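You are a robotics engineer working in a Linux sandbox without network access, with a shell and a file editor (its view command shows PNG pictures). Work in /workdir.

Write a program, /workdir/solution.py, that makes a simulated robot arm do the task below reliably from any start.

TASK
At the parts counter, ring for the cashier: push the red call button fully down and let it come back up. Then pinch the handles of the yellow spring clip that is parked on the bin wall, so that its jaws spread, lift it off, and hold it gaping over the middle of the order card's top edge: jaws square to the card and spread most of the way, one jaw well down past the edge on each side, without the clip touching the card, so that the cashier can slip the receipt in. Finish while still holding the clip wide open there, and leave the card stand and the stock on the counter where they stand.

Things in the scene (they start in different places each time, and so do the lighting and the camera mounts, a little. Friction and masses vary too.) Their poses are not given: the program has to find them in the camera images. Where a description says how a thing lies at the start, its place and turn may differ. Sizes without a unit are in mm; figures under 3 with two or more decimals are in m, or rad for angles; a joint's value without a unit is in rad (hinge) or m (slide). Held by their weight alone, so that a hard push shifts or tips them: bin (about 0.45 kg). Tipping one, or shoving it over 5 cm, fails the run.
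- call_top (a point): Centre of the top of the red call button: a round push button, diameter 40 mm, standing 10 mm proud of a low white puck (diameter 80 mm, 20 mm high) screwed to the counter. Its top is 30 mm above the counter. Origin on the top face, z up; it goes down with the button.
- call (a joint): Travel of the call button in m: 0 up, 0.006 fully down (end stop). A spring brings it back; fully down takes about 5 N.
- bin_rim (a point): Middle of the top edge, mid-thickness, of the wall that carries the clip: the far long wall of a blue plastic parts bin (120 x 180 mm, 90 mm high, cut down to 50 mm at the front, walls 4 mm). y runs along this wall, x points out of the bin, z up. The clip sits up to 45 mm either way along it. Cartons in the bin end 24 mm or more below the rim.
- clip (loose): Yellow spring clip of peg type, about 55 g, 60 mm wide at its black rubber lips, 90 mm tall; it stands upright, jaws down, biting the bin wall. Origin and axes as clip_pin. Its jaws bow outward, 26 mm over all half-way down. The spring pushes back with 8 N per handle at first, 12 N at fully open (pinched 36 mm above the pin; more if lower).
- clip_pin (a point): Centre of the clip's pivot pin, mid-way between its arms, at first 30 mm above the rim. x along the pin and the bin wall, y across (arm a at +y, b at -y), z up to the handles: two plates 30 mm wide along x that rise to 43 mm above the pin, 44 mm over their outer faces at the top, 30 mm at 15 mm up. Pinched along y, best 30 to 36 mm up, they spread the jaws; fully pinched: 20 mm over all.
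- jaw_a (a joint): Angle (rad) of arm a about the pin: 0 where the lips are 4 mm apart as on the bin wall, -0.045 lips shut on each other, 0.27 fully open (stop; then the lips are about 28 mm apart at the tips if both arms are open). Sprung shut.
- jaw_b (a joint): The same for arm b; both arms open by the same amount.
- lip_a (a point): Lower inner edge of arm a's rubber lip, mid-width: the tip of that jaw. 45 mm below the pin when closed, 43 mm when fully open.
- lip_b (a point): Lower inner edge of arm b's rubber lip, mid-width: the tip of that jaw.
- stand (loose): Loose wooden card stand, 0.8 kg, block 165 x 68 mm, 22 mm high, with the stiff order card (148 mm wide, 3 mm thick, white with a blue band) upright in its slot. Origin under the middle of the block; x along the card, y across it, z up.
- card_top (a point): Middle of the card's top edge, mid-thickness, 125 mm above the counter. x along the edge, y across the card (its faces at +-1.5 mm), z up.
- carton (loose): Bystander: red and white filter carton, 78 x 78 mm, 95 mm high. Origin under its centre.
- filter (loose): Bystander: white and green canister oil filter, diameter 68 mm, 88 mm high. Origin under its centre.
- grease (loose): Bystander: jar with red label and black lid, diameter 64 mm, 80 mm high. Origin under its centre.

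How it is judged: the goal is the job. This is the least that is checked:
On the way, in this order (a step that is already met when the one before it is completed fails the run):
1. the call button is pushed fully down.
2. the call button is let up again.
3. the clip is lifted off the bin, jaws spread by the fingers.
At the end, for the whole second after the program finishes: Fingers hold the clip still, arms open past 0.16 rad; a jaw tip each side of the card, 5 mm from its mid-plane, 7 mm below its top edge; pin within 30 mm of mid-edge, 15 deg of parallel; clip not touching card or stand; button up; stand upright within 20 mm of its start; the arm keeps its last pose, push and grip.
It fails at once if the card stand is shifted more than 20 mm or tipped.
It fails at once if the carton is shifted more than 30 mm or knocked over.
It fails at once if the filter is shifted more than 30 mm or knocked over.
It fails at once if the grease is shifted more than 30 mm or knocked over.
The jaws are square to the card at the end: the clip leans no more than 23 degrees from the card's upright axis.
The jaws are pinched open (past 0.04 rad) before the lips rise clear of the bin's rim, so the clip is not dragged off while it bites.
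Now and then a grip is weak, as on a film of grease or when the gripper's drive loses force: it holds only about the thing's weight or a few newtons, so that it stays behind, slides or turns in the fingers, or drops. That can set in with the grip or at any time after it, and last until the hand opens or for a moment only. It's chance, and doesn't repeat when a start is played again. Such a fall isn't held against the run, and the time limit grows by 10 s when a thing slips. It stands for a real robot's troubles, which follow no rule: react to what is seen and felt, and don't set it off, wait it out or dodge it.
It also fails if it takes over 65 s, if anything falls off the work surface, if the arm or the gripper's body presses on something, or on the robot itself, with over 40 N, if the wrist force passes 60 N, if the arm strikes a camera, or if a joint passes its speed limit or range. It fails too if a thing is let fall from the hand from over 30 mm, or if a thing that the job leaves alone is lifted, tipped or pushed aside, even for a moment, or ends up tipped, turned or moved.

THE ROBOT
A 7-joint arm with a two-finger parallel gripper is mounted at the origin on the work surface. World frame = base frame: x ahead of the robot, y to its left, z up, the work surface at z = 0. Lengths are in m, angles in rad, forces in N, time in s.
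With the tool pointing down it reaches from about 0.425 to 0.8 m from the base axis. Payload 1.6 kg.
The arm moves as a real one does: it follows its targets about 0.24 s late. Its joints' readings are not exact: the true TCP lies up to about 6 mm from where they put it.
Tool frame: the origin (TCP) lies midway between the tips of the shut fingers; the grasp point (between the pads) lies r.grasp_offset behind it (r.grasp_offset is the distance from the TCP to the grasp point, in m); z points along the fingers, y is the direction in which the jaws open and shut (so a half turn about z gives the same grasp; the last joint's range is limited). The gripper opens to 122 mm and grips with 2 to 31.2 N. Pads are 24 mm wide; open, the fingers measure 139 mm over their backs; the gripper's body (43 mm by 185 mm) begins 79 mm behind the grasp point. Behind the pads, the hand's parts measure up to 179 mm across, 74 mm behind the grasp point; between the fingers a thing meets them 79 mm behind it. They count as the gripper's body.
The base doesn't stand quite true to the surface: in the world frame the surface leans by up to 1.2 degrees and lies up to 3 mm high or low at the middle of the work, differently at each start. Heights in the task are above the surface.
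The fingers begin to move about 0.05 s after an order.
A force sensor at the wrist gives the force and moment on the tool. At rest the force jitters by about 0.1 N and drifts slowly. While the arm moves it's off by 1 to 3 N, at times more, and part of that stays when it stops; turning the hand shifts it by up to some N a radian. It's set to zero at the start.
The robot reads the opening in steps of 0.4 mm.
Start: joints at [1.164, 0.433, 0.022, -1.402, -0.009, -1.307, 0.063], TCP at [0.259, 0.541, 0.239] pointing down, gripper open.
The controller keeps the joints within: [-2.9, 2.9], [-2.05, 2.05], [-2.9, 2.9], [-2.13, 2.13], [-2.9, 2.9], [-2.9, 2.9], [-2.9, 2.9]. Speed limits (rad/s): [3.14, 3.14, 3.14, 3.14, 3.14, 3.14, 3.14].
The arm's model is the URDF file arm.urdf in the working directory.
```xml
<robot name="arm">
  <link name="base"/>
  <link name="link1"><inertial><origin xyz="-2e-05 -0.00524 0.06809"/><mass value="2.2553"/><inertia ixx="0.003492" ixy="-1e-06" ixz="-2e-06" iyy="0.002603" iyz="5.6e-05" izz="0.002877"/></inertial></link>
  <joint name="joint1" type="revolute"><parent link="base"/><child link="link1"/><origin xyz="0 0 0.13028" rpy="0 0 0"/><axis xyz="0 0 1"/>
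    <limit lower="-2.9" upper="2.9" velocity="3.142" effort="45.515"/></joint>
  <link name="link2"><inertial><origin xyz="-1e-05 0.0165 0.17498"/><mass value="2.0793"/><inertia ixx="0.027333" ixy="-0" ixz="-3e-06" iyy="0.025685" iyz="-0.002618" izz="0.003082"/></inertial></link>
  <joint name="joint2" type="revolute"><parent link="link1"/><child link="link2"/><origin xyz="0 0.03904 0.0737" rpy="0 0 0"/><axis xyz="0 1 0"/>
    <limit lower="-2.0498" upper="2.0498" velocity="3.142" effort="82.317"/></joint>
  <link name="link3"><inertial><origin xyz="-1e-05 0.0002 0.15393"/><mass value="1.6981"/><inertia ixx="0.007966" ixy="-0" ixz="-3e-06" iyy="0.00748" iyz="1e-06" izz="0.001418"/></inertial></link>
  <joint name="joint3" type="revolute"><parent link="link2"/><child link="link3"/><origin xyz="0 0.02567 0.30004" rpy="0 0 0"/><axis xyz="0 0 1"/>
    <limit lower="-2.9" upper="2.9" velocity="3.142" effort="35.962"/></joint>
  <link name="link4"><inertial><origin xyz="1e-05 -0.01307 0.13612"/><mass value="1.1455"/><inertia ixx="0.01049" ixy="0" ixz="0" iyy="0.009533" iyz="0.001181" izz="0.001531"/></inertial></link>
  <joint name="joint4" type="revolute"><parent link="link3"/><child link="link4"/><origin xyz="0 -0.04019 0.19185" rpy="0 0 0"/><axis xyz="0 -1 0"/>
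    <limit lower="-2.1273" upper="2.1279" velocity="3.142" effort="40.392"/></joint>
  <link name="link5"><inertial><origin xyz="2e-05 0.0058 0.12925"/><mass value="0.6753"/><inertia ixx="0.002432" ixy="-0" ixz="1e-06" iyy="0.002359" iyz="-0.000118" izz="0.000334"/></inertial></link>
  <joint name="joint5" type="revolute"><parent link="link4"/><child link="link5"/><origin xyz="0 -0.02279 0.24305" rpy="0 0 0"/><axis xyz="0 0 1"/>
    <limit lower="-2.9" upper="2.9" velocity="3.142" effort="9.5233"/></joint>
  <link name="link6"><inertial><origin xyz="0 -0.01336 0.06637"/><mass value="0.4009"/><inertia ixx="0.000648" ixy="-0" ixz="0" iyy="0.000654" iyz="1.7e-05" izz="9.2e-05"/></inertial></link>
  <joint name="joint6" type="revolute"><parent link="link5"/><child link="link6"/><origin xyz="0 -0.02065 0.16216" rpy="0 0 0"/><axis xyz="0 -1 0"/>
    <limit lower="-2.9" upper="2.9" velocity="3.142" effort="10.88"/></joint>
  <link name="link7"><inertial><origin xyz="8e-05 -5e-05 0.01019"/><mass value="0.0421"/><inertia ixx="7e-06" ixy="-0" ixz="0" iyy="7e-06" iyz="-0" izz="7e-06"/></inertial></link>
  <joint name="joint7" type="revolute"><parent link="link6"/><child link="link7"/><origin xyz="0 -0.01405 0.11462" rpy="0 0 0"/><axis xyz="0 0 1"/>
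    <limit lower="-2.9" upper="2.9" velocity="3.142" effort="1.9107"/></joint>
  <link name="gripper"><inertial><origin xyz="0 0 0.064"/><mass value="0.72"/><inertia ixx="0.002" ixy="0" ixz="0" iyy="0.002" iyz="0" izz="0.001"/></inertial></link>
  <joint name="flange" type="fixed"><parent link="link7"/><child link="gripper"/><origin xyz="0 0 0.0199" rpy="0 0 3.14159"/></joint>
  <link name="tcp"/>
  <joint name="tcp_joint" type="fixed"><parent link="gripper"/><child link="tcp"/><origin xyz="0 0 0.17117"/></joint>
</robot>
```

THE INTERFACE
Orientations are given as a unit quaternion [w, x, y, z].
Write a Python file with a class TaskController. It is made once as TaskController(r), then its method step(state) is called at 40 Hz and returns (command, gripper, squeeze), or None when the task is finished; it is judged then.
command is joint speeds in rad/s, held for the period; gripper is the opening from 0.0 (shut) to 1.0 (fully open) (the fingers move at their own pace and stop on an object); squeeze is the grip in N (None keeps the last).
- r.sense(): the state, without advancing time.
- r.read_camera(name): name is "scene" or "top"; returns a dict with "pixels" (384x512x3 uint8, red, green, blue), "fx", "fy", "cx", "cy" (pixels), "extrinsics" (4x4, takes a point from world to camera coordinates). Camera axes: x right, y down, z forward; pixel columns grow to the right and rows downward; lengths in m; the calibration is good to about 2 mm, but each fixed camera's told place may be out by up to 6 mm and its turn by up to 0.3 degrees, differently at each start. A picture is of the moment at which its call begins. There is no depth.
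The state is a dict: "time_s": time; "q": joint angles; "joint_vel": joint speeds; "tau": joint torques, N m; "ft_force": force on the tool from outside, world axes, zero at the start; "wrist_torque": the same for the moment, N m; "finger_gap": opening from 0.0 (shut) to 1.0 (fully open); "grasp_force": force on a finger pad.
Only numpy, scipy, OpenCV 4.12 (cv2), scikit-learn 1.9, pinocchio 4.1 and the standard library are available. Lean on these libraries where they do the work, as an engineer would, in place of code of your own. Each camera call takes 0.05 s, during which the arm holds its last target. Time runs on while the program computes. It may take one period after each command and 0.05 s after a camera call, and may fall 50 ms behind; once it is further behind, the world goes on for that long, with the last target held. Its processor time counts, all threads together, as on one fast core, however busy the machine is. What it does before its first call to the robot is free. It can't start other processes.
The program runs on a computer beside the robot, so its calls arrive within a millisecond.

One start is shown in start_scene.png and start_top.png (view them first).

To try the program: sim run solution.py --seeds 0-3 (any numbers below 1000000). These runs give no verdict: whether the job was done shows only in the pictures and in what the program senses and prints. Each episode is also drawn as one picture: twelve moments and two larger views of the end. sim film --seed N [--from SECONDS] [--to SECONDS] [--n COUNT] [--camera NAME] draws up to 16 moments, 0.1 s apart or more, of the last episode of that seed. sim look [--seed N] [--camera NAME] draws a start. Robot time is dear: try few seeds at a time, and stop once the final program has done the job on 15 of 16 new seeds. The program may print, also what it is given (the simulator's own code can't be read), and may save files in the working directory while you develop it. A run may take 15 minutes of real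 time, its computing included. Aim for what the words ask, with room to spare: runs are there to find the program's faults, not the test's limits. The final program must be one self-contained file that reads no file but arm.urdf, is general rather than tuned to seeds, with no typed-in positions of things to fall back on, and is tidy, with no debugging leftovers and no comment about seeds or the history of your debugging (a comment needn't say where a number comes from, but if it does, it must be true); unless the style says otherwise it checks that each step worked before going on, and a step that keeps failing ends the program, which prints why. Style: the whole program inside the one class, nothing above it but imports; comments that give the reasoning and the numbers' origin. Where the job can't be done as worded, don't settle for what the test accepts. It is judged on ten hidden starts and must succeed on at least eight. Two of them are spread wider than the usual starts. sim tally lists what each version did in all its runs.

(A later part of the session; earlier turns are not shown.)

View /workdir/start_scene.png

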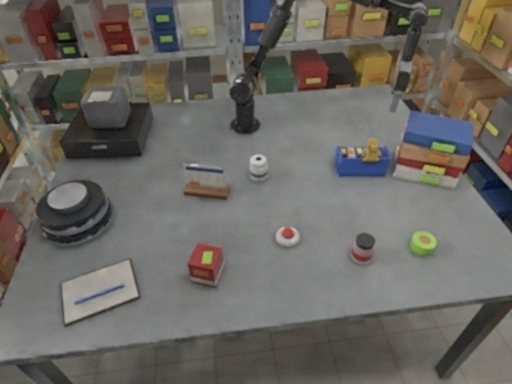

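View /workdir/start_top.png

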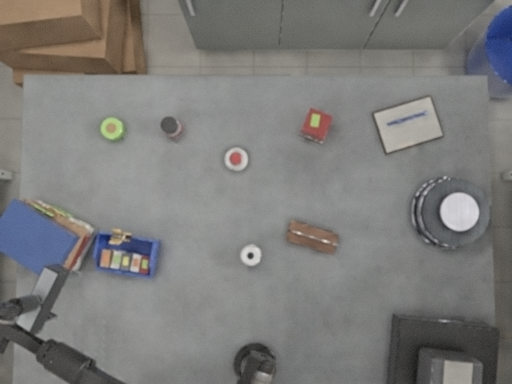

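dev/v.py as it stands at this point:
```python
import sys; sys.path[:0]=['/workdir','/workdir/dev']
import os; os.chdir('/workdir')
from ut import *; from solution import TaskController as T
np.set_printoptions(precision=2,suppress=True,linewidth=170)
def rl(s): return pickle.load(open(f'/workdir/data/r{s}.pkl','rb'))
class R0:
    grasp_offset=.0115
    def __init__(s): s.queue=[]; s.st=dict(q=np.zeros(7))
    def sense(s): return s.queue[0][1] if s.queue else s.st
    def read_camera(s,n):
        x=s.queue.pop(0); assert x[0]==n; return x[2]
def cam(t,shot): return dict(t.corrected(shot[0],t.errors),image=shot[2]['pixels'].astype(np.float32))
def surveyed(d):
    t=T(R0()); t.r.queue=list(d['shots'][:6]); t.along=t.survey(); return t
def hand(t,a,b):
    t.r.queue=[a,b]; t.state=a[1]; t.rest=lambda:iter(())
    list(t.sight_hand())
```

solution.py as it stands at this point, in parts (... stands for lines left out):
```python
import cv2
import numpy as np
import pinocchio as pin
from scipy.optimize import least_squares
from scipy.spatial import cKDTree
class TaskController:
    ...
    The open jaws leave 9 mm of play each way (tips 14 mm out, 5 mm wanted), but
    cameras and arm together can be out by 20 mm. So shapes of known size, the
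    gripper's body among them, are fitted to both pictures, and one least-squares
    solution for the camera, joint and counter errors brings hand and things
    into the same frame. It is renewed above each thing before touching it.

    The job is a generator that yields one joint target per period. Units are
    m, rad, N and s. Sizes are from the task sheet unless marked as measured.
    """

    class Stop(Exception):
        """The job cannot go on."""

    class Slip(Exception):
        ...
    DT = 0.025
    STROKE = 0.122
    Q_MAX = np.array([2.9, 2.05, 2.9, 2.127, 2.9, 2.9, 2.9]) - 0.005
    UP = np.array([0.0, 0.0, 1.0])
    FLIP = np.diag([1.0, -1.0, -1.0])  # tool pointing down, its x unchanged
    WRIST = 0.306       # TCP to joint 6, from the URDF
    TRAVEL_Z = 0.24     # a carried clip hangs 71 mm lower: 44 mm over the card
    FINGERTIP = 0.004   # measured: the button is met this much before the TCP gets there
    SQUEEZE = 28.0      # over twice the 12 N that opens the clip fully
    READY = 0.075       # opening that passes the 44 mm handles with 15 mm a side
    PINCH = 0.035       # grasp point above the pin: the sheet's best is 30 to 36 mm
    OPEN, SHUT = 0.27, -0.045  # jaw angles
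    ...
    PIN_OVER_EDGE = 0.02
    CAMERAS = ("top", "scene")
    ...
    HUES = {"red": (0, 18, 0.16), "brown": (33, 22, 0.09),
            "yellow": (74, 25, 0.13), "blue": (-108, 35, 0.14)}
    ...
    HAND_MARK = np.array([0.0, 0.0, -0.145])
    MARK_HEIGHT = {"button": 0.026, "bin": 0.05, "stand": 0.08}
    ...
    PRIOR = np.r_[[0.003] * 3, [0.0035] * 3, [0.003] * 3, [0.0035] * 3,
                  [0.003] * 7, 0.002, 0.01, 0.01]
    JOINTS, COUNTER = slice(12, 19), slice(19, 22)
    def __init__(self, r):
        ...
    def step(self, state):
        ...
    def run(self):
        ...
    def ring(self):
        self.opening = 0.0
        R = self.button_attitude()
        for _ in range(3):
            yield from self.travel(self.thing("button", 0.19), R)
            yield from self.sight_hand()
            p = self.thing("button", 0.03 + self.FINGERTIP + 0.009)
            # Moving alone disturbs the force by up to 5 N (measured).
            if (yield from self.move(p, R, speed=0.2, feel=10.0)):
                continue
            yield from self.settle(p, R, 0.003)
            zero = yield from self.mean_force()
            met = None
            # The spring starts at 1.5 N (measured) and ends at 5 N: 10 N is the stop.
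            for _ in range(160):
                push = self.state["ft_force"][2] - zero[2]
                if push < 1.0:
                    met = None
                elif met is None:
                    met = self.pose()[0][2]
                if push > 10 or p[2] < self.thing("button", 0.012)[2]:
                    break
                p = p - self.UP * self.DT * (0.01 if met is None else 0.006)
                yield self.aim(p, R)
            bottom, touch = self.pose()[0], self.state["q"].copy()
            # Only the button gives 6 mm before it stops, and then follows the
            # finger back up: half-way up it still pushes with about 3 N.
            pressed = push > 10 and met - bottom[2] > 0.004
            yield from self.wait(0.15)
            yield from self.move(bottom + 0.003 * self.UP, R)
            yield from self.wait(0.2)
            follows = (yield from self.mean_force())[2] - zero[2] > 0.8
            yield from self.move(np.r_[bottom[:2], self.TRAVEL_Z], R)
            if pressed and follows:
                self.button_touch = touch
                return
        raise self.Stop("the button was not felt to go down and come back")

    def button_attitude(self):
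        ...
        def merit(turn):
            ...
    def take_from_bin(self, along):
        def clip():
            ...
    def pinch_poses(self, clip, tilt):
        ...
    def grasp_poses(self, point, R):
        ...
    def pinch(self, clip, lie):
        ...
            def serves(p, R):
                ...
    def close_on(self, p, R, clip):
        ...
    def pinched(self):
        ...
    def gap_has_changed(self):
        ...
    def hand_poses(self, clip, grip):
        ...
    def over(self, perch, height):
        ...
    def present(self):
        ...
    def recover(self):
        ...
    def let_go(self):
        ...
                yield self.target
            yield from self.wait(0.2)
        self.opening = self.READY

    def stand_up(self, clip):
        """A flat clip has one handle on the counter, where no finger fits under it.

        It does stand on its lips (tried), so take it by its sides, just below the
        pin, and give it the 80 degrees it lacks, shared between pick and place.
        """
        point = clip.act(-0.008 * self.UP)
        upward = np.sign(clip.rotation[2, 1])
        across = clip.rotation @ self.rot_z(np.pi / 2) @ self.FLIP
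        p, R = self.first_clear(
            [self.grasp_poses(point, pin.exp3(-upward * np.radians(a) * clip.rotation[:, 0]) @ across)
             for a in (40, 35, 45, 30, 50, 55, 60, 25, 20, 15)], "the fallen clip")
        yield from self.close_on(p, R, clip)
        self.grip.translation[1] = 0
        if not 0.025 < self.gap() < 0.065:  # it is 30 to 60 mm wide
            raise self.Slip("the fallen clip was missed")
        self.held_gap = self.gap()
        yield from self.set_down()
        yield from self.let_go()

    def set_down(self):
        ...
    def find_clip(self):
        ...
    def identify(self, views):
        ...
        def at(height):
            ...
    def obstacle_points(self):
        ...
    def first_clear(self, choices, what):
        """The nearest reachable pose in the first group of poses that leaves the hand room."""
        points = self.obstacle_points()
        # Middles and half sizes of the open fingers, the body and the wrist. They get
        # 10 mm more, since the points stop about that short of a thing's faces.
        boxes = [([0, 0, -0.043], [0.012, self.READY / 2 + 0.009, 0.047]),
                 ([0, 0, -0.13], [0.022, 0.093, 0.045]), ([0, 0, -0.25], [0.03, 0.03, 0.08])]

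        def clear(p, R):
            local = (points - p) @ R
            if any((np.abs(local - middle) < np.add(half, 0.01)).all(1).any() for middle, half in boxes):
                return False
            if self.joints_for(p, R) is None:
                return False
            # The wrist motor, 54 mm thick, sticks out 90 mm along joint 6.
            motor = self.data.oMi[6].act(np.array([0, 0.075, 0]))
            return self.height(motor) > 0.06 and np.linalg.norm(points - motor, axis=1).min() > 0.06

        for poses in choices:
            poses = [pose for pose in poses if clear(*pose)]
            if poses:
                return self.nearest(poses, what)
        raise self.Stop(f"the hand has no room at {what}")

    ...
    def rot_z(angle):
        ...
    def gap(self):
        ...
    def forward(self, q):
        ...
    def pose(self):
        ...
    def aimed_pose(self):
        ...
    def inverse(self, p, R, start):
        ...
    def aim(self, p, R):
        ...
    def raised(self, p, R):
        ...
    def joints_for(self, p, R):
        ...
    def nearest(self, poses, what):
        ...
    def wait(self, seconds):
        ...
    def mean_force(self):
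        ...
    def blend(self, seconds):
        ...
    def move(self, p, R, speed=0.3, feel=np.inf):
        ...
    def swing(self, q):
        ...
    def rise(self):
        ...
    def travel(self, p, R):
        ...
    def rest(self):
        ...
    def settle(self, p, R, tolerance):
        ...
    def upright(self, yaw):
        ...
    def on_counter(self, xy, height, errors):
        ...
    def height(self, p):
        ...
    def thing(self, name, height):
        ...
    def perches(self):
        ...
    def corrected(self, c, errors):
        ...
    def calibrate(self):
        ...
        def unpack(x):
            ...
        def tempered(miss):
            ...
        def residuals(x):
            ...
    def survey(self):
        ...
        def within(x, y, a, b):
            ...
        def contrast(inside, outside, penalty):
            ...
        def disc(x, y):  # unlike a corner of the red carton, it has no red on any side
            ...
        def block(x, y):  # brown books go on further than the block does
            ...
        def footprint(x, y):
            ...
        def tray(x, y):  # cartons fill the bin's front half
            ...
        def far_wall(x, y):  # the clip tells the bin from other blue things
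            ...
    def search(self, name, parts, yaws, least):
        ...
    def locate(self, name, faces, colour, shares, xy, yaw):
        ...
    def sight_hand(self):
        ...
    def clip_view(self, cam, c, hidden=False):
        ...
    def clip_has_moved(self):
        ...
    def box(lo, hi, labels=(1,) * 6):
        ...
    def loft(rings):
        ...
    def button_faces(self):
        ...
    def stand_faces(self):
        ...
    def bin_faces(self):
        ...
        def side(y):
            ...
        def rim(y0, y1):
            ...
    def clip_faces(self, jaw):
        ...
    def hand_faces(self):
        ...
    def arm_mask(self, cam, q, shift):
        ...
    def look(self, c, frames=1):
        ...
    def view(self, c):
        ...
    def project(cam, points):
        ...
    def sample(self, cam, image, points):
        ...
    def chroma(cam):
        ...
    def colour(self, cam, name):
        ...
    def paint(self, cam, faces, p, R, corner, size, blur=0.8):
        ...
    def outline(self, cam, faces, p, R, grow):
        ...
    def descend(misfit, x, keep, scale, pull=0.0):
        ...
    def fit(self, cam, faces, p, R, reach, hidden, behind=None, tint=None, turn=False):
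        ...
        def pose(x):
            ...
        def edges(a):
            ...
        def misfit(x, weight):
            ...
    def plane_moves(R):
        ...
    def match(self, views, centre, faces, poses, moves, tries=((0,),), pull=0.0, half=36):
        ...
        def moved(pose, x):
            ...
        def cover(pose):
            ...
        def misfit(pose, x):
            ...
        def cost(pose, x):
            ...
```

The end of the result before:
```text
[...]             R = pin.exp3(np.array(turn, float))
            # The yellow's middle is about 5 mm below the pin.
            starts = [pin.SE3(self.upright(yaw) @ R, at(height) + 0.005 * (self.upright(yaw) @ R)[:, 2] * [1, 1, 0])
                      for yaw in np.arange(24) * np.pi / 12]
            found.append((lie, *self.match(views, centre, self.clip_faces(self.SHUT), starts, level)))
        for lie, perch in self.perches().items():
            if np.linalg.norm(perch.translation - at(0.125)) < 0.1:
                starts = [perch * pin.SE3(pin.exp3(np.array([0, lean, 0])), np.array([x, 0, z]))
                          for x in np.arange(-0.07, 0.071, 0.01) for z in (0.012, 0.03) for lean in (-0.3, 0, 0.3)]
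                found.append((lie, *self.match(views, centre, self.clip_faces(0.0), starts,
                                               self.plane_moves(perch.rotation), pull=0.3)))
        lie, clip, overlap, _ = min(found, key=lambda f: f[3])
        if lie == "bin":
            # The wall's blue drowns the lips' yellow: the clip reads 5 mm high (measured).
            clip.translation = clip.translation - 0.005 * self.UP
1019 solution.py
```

```bash
cd /workdir; python - <<'E'
s=open('solution.py').read()
def rep(a,b):
    global s
    assert a in s,a
    s=s.replace(a,b)
rep("m, rad, N and s. Sizes are from the task sheet unless marked as measured.","m, rad, N and s. Things' sizes are from the task sheet unless marked as measured.")
rep("by up to 5 N (measured)","by up to about 5 N (measured)")
rep("since the points stop about that short of a thing's faces.","since the points can stop short of a thing's faces.")
rep("It does stand on its lips (tried), so take it by its sides, just below the\n        pin, and give","But it is stable on its shut lips, so take it by its sides, just below the\n        pin, and give")
rep("sticks out 90 mm along joint 6.","sticks out 90 mm along joint 6 (measured).")
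open('solution.py','w').write(s)
E
grep -o 'def [a-z_]*' solution.py | sort | uniq -d; python -m pyflakes solution.py 2>/dev/null; sim run solution.py --seeds 100-107
```

```text
def misfit
def pose
seed 100: ran (31.88 s, 3.63 s of it while the program computed)
  peaks (forces smoothed over 0.04 s; joint_speed as a share of its limit): {'wrist_N': 14.03, 'joint_speed': 0.41}
  printed:
    Done: the clip is held open over the card.
seed 101: ran (29.93 s, 3.71 s of it while the program computed)
  peaks (forces smoothed over 0.04 s; joint_speed as a share of its limit): {'wrist_N': 13.97, 'joint_speed': 0.44}
  printed:
    Done: the clip is held open over the card.
seed 102: ran (34.68 s, 3.73 s of it while the program computed)
  peaks (forces smoothed over 0.04 s; joint_speed as a share of its limit): {'wrist_N': 14.4, 'joint_speed': 0.36}
  printed:
    Done: the clip is held open over the card.
seed 103: ran (31.01 s, 3.61 s of it while the program computed)
  peaks (forces smoothed over 0.04 s; joint_speed as a share of its limit): {'wrist_N': 15.15, 'joint_speed': 0.44}
  printed:
    Done: the clip is held open over the card.
seed 104: ran (34.95 s, 3.82 s of it while the program computed)
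  peaks (forces smoothed over 0.04 s; joint_speed as a share of its limit): {'wrist_N': 12.52, 'joint_speed': 0.4}
  printed:
    Done: the clip is held open over the card.
seed 105: ran (30.42 s, 3.6 s of it while the program computed)
  peaks (forces smoothed over 0.04 s; joint_speed as a share of its limit): {'wrist_N': 13.55, 'joint_speed': 0.44}
  printed:
    Done: the clip is held open over the card.
seed 106: ran (31.46 s, 3.71 s of it while the program computed)
  peaks (forces smoothed over 0.04 s; joint_speed as a share of its limit): {'wrist_N': 13.92, 'joint_speed': 0.44}
  printed:
    Done: the clip is held open over the card.
seed 107: ran (30.15 s, 3.32 s of it while the program computed)
  peaks (forces smoothed over 0.04 s; joint_speed as a share of its limit): {'wrist_N': 14.18, 'joint_speed': 0.49}
  printed:
    Done: the clip is held open over the card.
seed 100 drawn, picture: /workdir/pics/film_61_100.png
seed 101 drawn, picture: /workdir/pics/film_61_101.png
seed 102 drawn, picture: /workdir/pics/film_61_102.png
seed 103 drawn, picture: /workdir/pics/film_61_103.png
seed 104 drawn, picture: /workdir/pics/film_61_104.png
seed 105 drawn, picture: /workdir/pics/film_61_105.png
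seed 106 drawn, picture: /workdir/pics/film_61_106.png
seed 107 drawn, picture: /workdir/pics/film_61_107.png
8 run
```

```bash
cd /workdir; sim run solution.py --seeds 108-115 | grep -v drawn; cd dev; cat > t21.py <<'E'
from v import *
import glob
t=T(R0());ims=[]
for s in range(100,116):
    im=cv2.imread(sorted(glob.glob(f'pics/film_*_{s}.png'))[-1])[675:,600:,::-1].astype(np.float32)
    y=cv2.GaussianBlur(t.colour(dict(image=im),'yellow'),(0,0),6);y[:135]=0;y[:,505:]=0;y[:,:100]=0;y[330:]=0
    b=cv2.GaussianBlur(t.colour(dict(image=im),'brown'),(0,0),12);y*=np.roll(b,-28,0)
    v,u=np.unravel_index(y.argmax(),y.shape);a=np.ascontiguousarray(crop(im,(u,v+8),42,5));cv2.putText(a,str(s),(5,22),0,.8,(255,255,255),2);ims.append(a)
save('t.png',grid(ims,4))
E
python t21.py; sim tally
```

View /workdir/pics/t.png

```text
seed 108: ran (28.87 s, 3.82 s of it while the program computed)
  peaks (forces smoothed over 0.04 s; joint_speed as a share of its limit): {'wrist_N': 13.59, 'joint_speed': 0.36}
  printed:
    Done: the clip is held open over the card.
seed 109: ran (31.63 s, 4.33 s of it while the program computed)
  peaks (forces smoothed over 0.04 s; joint_speed as a share of its limit): {'wrist_N': 11.82, 'joint_speed': 0.41}
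  printed:
    Done: the clip is held open over the card.
seed 110: ran (31.77 s, 3.82 s of it while the program computed)
  peaks (forces smoothed over 0.04 s; joint_speed as a share of its limit): {'wrist_N': 13.7, 'joint_speed': 0.45}
  printed:
    Done: the clip is held open over the card.
seed 111: ran (31.98 s, 3.78 s of it while the program computed)
  peaks (forces smoothed over 0.04 s; joint_speed as a share of its limit): {'wrist_N': 13.59, 'joint_speed': 0.53}
  printed:
    Done: the clip is held open over the card.
seed 112: ran (30.45 s, 3.6 s of it while the program computed)
  peaks (forces smoothed over 0.04 s; joint_speed as a share of its limit): {'wrist_N': 13.87, 'joint_speed': 0.42}
  printed:
    Done: the clip is held open over the card.
seed 113: ran (27.88 s, 3.26 s of it while the program computed)
  peaks (forces smoothed over 0.04 s; joint_speed as a share of its limit): {'wrist_N': 15.01, 'joint_speed': 0.37}
  printed:
    Done: the clip is held open over the card.
seed 114: ran (31.59 s, 3.72 s of it while the program computed)
  peaks (forces smoothed over 0.04 s; joint_speed as a share of its limit): {'wrist_N': 13.45, 'joint_speed': 0.47}
  printed:
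    Done: the clip is held open over the card.
seed 115: ran (30.02 s, 3.57 s of it while the program computed)
  peaks (forces smoothed over 0.04 s; joint_speed as a share of its limit): {'wrist_N': 13.16, 'joint_speed': 0.49}
  printed:
    Done: the clip is held open over the card.
8 run
versions 1-11: 40 runs
version 12, dev/logged.py: 2 runs, on seeds 31-32; peak wrist force 14 N, highest fall 132 mm, largest shift of a thing to be left alone 1 mm
version 13, dev/logged.py: 1 runs, on seeds 34; peak wrist force 15 N, highest fall 10 mm, largest shift of a thing to be left alone 0 mm
version 14, dev/logged.py: 1 runs, on seeds 35; peak wrist force 14 N, highest fall 0 mm, largest shift of a thing to be left alone 0 mm
version 15, dev/logged.py: 1 runs, on seeds 35; peak wrist force 14 N, highest fall 6 mm, largest shift of a thing to be left alone 0 mm
version 16, dev/logged.py: 1 runs, on seeds 36; peak wrist force 15 N, highest fall 0 mm, largest shift of a thing to be left alone 0 mm
version 17, dev/logged.py: 1 runs, on seeds 37; peak wrist force 14 N, highest fall 0 mm, largest shift of a thing to be left alone 0 mm
version 18, dev/logged.py: 1 runs, on seeds 38; peak wrist force 13 N, highest fall 0 mm, largest shift of a thing to be left alone 0 mm
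version 19, dev/logged.py: 1 runs, on seeds 40; peak wrist force 14 N, highest fall 0 mm, largest shift of a thing to be left alone 0 mm
version 20, dev/logged.py: 1 runs, on seeds 41; peak wrist force 60 N, highest fall 0 mm, largest shift of a thing to be left alone 28 mm
version 21, dev/logged.py: 1 runs, on seeds 41; peak wrist force 13 N, highest fall 0 mm, largest shift of a thing to be left alone 0 mm
version 22, dev/logged.py: 2 runs, on seeds 42-43; peak wrist force 14 N, highest fall 130 mm, largest shift of a thing to be left alone 7 mm
version 23, solution.py: 16 runs, on seeds 100-115; peak wrist force 15 N, highest fall 0 mm, largest shift of a thing to be left alone 0 mm
The program as it stands hasn't run.
```

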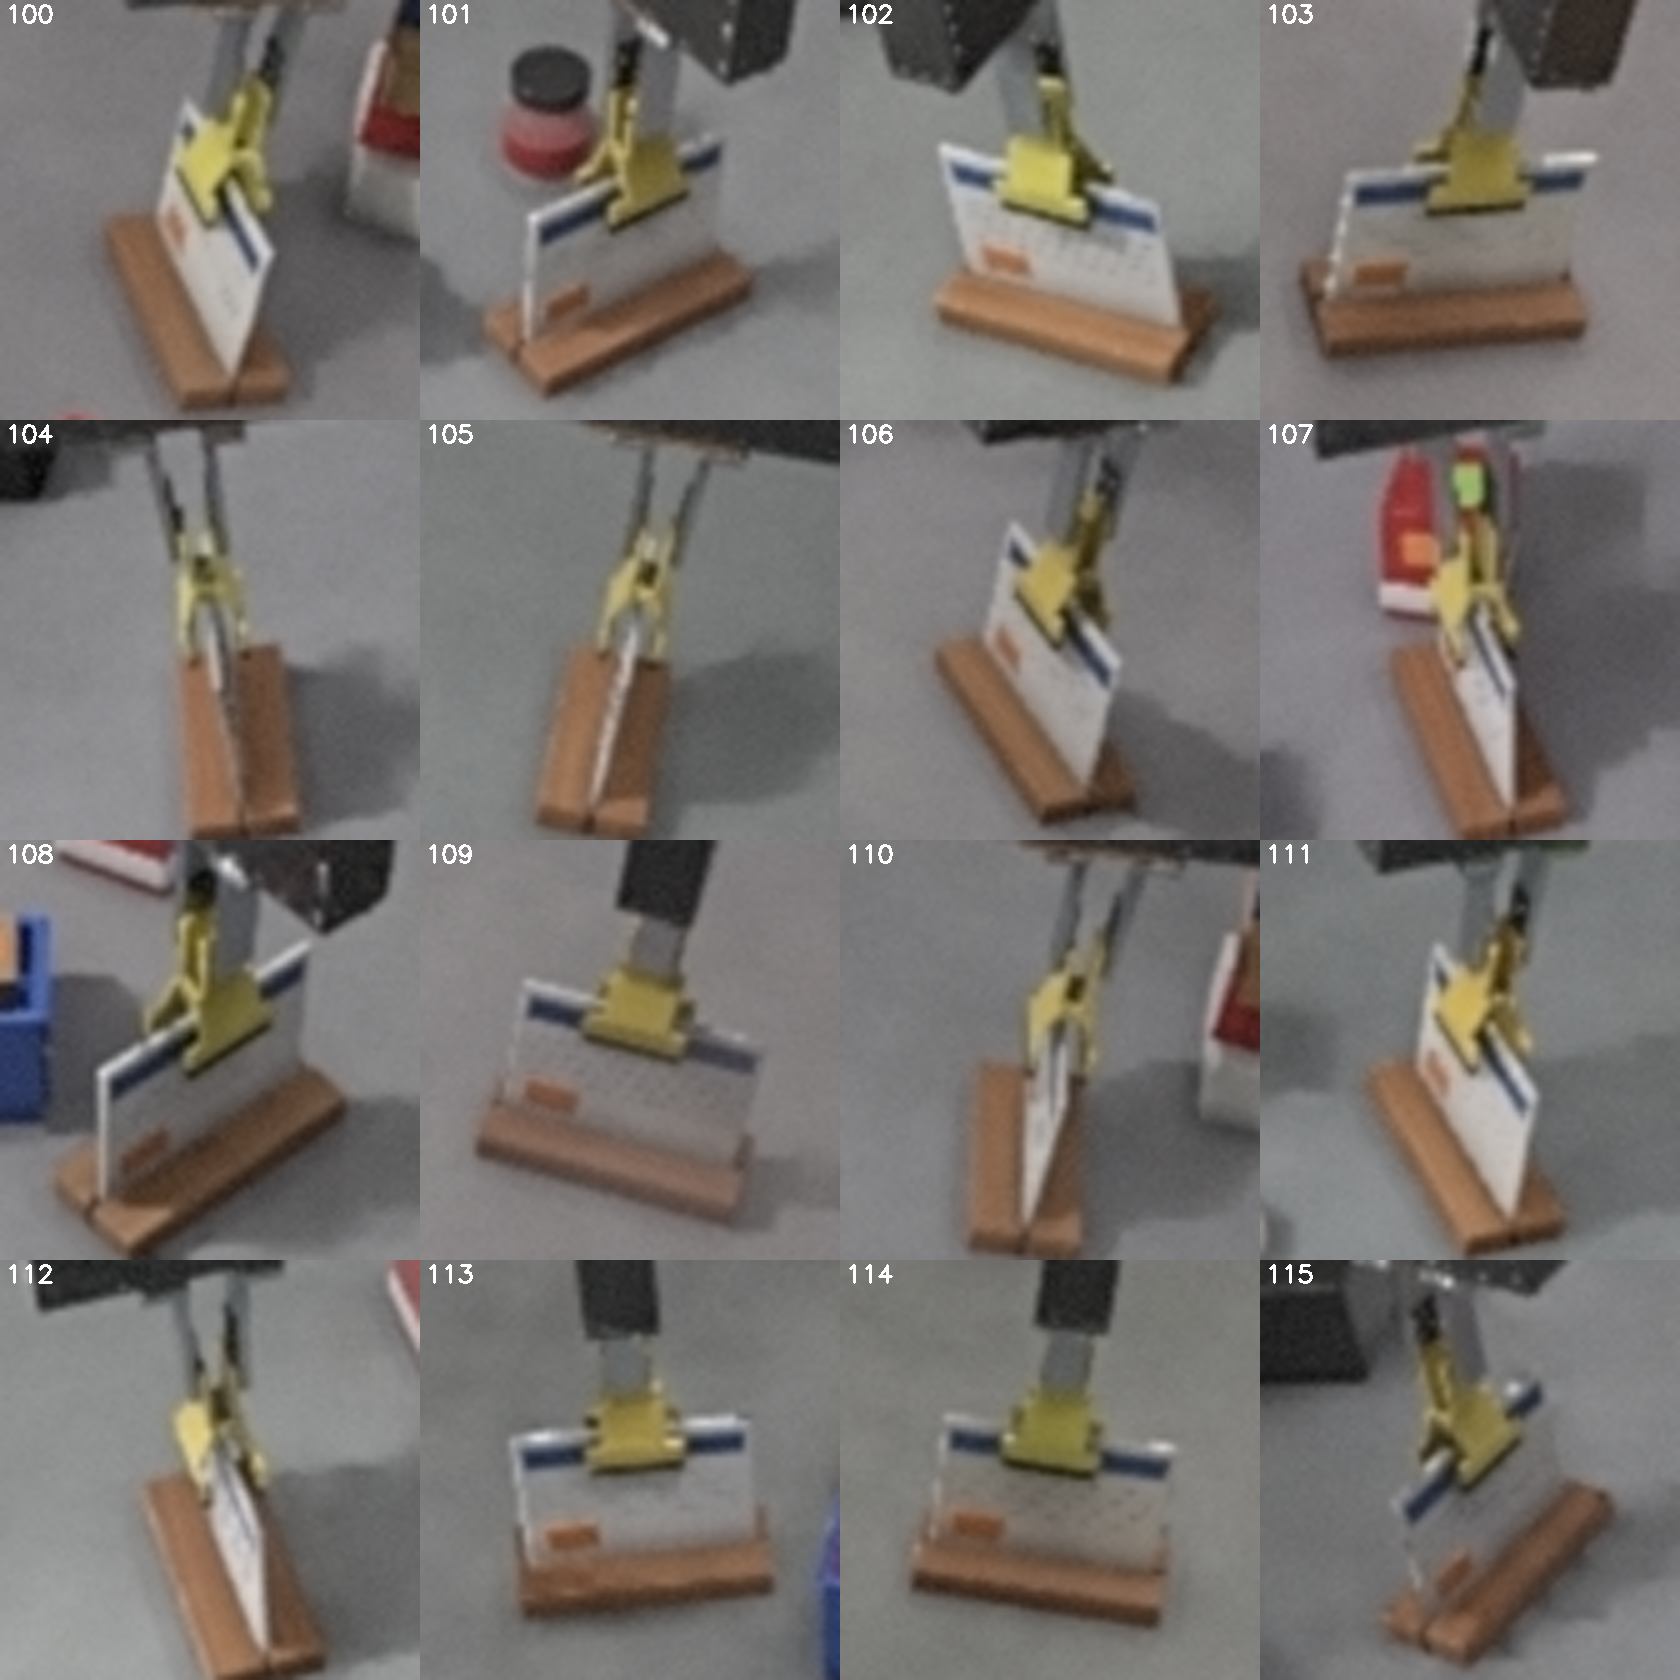

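```bash
cd /workdir; sim tally | tail -3; ls -l --time-style=full-iso solution.py pics/film_61_100.png; grep -n -i 'seed\|debug\|pickle\|open(' solution.py; grep -c 'print(' solution.py
```

```text
version 21, dev/logged.py: 1 runs, on seeds 41; peak wrist force 13 N, highest fall 0 mm, largest shift of a thing to be left alone 0 mm
version 22, dev/logged.py: 2 runs, on seeds 42-43; peak wrist force 14 N, highest fall 130 mm, largest shift of a thing to be left alone 7 mm
version 23, solution.py as it stands: 16 runs, on seeds 100-115; peak wrist force 15 N, highest fall 0 mm, largest shift of a thing to be left alone 0 mm
-rw-r--r-- 1 agent agent 1775549 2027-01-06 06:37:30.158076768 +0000 pics/film_61_100.png
-rw-r--r-- 1 agent agent   52728 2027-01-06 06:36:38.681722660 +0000 solution.py
4
```

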